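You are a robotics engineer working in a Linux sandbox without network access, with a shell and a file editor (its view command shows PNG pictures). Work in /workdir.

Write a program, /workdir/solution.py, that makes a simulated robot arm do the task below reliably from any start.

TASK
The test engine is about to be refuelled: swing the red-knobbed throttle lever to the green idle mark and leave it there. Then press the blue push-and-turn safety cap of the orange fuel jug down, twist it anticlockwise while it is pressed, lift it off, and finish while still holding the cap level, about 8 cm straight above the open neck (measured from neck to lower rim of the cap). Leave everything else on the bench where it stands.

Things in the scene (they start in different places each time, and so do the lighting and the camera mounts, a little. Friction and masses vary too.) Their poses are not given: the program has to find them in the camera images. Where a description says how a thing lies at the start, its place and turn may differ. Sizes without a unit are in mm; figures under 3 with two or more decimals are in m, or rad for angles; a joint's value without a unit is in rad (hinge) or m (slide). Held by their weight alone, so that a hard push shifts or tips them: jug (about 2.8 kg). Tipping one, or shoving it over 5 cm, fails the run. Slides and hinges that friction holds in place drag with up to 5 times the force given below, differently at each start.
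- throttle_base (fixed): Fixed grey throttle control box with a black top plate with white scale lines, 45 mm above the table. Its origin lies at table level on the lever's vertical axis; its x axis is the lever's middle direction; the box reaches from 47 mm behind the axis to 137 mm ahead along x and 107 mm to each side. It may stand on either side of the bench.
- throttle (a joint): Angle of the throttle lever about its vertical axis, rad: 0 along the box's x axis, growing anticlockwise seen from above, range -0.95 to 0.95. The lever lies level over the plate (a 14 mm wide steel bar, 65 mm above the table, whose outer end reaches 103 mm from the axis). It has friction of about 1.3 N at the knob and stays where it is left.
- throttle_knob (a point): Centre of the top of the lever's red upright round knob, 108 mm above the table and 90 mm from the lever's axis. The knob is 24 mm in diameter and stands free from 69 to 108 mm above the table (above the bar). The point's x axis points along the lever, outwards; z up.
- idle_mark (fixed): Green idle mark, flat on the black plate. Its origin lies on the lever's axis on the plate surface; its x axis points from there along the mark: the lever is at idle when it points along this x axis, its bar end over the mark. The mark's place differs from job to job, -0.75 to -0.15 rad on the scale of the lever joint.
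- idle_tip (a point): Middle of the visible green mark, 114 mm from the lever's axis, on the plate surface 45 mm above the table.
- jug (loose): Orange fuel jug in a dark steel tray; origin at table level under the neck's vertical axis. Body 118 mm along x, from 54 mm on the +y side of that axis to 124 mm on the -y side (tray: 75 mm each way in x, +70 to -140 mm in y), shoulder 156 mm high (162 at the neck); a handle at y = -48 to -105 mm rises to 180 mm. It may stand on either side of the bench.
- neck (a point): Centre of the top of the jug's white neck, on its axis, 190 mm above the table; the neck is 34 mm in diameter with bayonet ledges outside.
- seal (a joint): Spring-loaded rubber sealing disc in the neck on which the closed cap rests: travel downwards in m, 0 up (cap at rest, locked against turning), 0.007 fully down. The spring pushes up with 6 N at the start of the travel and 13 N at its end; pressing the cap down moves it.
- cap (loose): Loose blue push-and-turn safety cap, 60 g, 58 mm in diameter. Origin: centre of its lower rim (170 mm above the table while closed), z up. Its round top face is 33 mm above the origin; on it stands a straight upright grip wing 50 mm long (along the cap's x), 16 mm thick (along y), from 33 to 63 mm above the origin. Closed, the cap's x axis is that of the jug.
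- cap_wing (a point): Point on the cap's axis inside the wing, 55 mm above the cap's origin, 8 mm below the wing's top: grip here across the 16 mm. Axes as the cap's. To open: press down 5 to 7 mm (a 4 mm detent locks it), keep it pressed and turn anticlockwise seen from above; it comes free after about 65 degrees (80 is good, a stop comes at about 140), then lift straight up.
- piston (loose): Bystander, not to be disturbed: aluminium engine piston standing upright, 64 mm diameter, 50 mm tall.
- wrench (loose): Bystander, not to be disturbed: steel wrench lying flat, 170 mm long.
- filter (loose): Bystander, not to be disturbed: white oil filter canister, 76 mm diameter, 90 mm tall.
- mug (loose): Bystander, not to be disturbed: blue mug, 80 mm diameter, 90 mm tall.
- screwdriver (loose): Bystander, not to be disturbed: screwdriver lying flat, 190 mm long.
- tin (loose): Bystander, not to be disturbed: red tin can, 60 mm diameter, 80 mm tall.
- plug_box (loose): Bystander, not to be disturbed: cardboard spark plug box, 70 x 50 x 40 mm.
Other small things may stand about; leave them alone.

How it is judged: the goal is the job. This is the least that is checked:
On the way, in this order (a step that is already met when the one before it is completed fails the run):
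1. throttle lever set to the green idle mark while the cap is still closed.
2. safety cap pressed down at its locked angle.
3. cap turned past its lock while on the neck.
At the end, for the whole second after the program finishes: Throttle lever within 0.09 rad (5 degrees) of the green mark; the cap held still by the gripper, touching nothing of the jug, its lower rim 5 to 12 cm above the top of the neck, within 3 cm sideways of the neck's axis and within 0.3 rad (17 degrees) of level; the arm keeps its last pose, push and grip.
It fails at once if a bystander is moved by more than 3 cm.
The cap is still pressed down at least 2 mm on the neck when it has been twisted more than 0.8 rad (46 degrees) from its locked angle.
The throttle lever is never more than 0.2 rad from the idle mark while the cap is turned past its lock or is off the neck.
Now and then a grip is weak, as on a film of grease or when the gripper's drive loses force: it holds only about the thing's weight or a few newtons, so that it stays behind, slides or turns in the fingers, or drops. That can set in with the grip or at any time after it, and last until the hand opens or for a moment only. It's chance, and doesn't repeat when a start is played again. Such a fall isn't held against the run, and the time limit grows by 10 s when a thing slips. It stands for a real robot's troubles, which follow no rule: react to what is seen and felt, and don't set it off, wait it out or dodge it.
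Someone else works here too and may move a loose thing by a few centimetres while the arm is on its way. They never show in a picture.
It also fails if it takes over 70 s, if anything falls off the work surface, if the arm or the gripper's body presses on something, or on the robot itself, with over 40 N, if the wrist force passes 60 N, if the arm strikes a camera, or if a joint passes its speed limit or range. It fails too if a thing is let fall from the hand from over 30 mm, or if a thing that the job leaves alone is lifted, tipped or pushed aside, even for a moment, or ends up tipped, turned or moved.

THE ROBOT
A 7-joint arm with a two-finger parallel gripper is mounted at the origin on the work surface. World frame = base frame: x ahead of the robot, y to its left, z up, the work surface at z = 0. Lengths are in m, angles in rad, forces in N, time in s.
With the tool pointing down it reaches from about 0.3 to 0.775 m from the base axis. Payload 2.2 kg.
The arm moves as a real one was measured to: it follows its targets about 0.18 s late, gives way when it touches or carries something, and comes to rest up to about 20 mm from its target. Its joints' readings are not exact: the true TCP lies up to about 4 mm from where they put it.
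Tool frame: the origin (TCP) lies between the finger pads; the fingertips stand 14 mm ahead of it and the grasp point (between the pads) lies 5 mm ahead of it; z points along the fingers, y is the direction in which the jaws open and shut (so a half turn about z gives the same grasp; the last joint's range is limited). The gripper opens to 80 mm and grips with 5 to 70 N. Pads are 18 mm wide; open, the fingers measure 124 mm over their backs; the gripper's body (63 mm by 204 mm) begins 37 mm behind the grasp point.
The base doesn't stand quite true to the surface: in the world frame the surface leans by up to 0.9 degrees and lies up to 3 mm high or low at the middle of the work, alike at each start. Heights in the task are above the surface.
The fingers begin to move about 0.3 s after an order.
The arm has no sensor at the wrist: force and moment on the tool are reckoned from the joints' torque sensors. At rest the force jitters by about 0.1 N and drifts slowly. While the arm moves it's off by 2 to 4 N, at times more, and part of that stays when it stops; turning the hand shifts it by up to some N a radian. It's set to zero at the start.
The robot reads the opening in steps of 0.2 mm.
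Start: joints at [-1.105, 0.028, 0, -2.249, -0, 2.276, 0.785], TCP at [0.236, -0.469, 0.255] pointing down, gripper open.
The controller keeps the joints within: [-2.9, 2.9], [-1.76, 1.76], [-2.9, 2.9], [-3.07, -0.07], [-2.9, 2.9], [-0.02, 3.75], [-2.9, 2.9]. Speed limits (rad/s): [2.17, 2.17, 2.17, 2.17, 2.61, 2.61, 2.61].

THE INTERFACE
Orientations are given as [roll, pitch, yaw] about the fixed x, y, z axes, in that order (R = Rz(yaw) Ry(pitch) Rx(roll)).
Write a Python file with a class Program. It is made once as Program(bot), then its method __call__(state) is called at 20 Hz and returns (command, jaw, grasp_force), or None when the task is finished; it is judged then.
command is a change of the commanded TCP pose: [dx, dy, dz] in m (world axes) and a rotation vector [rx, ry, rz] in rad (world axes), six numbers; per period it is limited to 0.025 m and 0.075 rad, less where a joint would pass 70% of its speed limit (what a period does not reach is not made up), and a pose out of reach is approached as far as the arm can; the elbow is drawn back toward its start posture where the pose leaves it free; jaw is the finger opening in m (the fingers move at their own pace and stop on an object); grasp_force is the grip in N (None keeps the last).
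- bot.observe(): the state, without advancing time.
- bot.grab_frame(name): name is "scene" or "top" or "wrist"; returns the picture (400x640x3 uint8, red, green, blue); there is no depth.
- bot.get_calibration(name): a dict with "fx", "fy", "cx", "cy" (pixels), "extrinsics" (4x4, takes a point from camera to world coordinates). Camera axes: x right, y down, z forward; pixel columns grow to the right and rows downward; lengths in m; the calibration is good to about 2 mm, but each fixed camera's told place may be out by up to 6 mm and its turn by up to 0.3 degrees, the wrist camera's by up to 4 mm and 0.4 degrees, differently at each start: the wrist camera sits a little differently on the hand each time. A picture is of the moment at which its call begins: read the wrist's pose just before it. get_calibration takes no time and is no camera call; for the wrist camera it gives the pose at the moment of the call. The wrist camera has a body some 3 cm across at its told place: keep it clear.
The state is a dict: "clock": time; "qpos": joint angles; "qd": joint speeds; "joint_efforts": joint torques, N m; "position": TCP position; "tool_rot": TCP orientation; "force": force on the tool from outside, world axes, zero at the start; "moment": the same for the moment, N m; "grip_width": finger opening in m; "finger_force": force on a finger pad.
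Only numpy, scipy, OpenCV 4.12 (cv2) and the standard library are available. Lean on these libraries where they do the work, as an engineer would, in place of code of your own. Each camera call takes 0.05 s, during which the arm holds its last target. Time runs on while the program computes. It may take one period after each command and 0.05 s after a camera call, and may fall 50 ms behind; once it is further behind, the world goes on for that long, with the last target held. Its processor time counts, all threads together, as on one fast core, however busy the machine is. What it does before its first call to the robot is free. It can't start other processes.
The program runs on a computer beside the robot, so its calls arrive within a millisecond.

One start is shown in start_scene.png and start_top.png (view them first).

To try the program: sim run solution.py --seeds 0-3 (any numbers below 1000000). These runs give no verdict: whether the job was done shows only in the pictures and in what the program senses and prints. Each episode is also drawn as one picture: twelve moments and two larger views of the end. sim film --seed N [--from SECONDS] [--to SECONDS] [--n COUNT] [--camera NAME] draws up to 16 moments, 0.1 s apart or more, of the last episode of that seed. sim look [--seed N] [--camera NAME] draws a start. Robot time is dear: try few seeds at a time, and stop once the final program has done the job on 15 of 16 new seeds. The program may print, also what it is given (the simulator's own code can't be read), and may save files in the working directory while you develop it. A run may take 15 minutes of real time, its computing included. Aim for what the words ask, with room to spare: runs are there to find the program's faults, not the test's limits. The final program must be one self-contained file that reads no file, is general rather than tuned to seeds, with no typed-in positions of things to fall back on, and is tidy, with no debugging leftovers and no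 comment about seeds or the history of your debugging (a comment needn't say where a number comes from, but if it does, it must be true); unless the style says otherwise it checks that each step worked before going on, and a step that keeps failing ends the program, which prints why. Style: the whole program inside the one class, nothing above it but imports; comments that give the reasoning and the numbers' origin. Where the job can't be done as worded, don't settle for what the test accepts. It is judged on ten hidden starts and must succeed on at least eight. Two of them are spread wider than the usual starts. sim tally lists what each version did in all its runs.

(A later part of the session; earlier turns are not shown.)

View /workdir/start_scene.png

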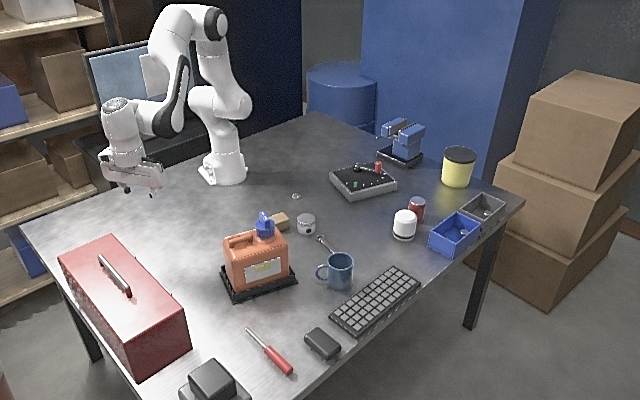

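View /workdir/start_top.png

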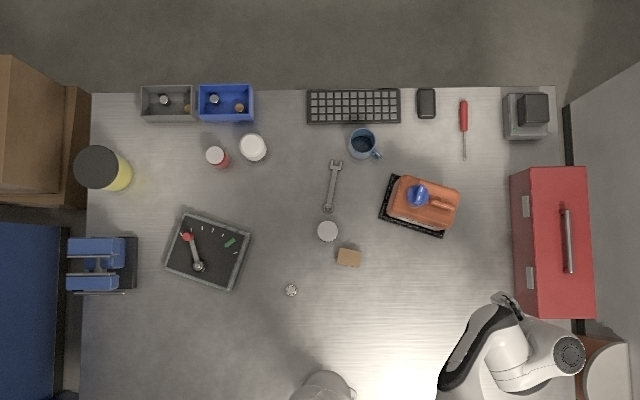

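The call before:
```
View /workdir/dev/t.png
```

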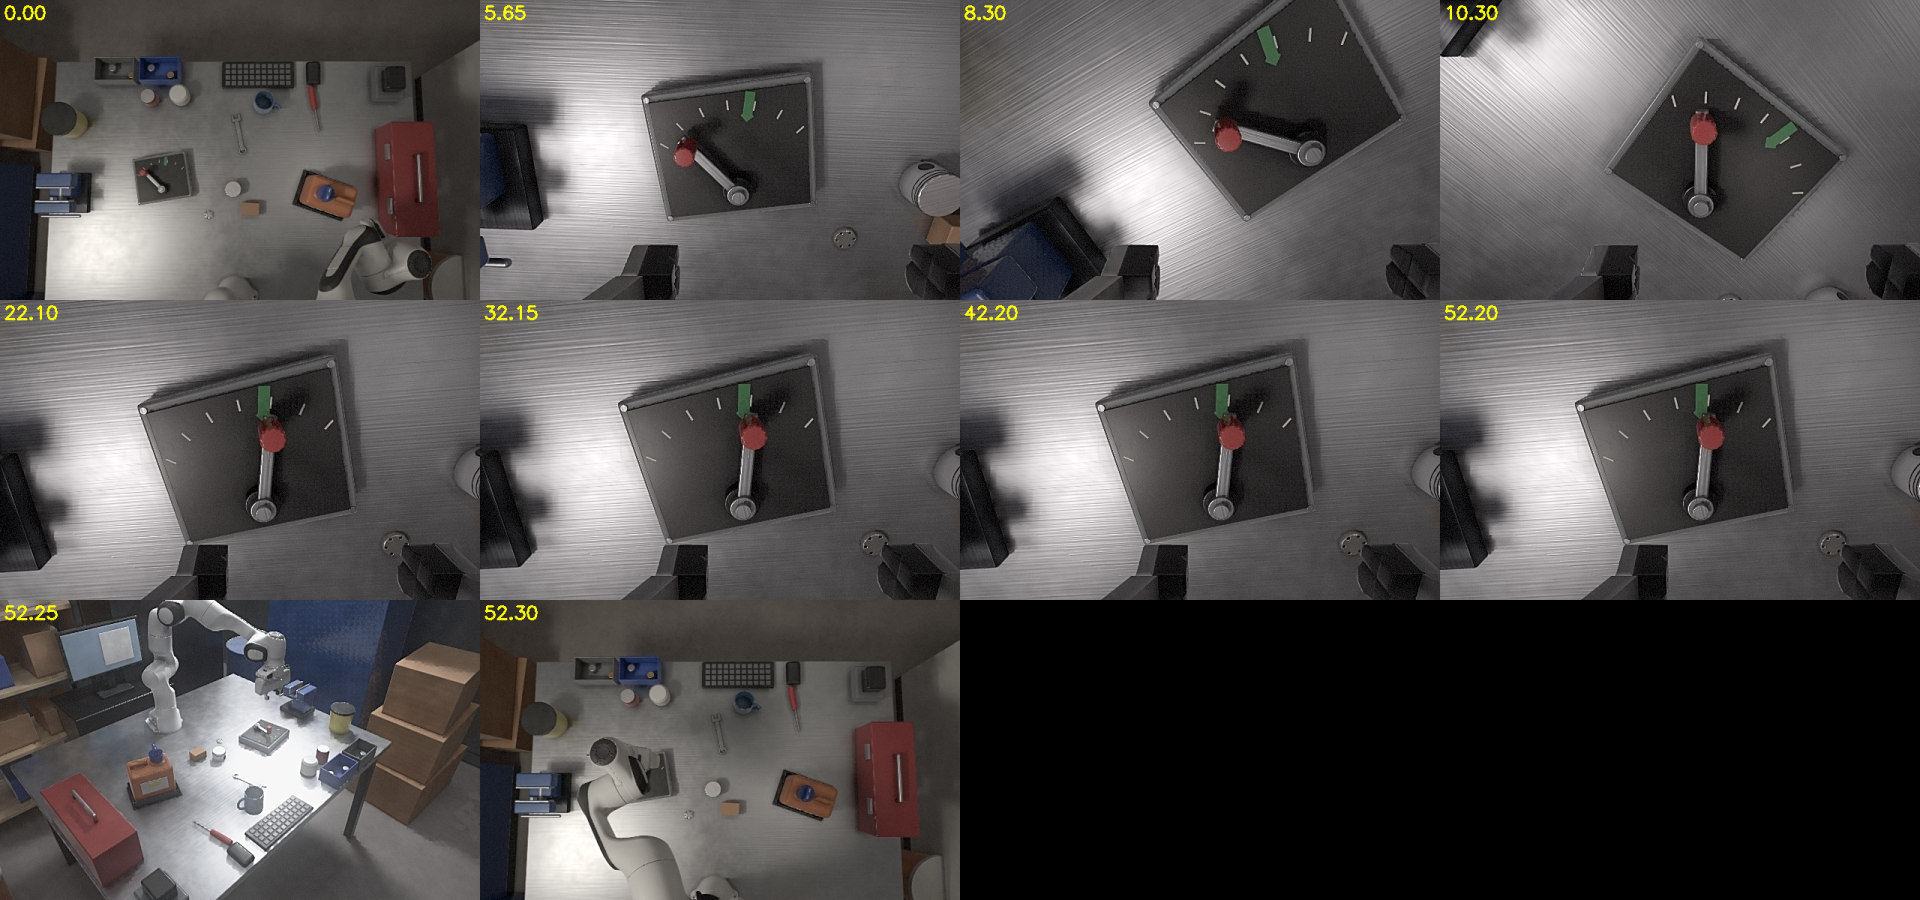

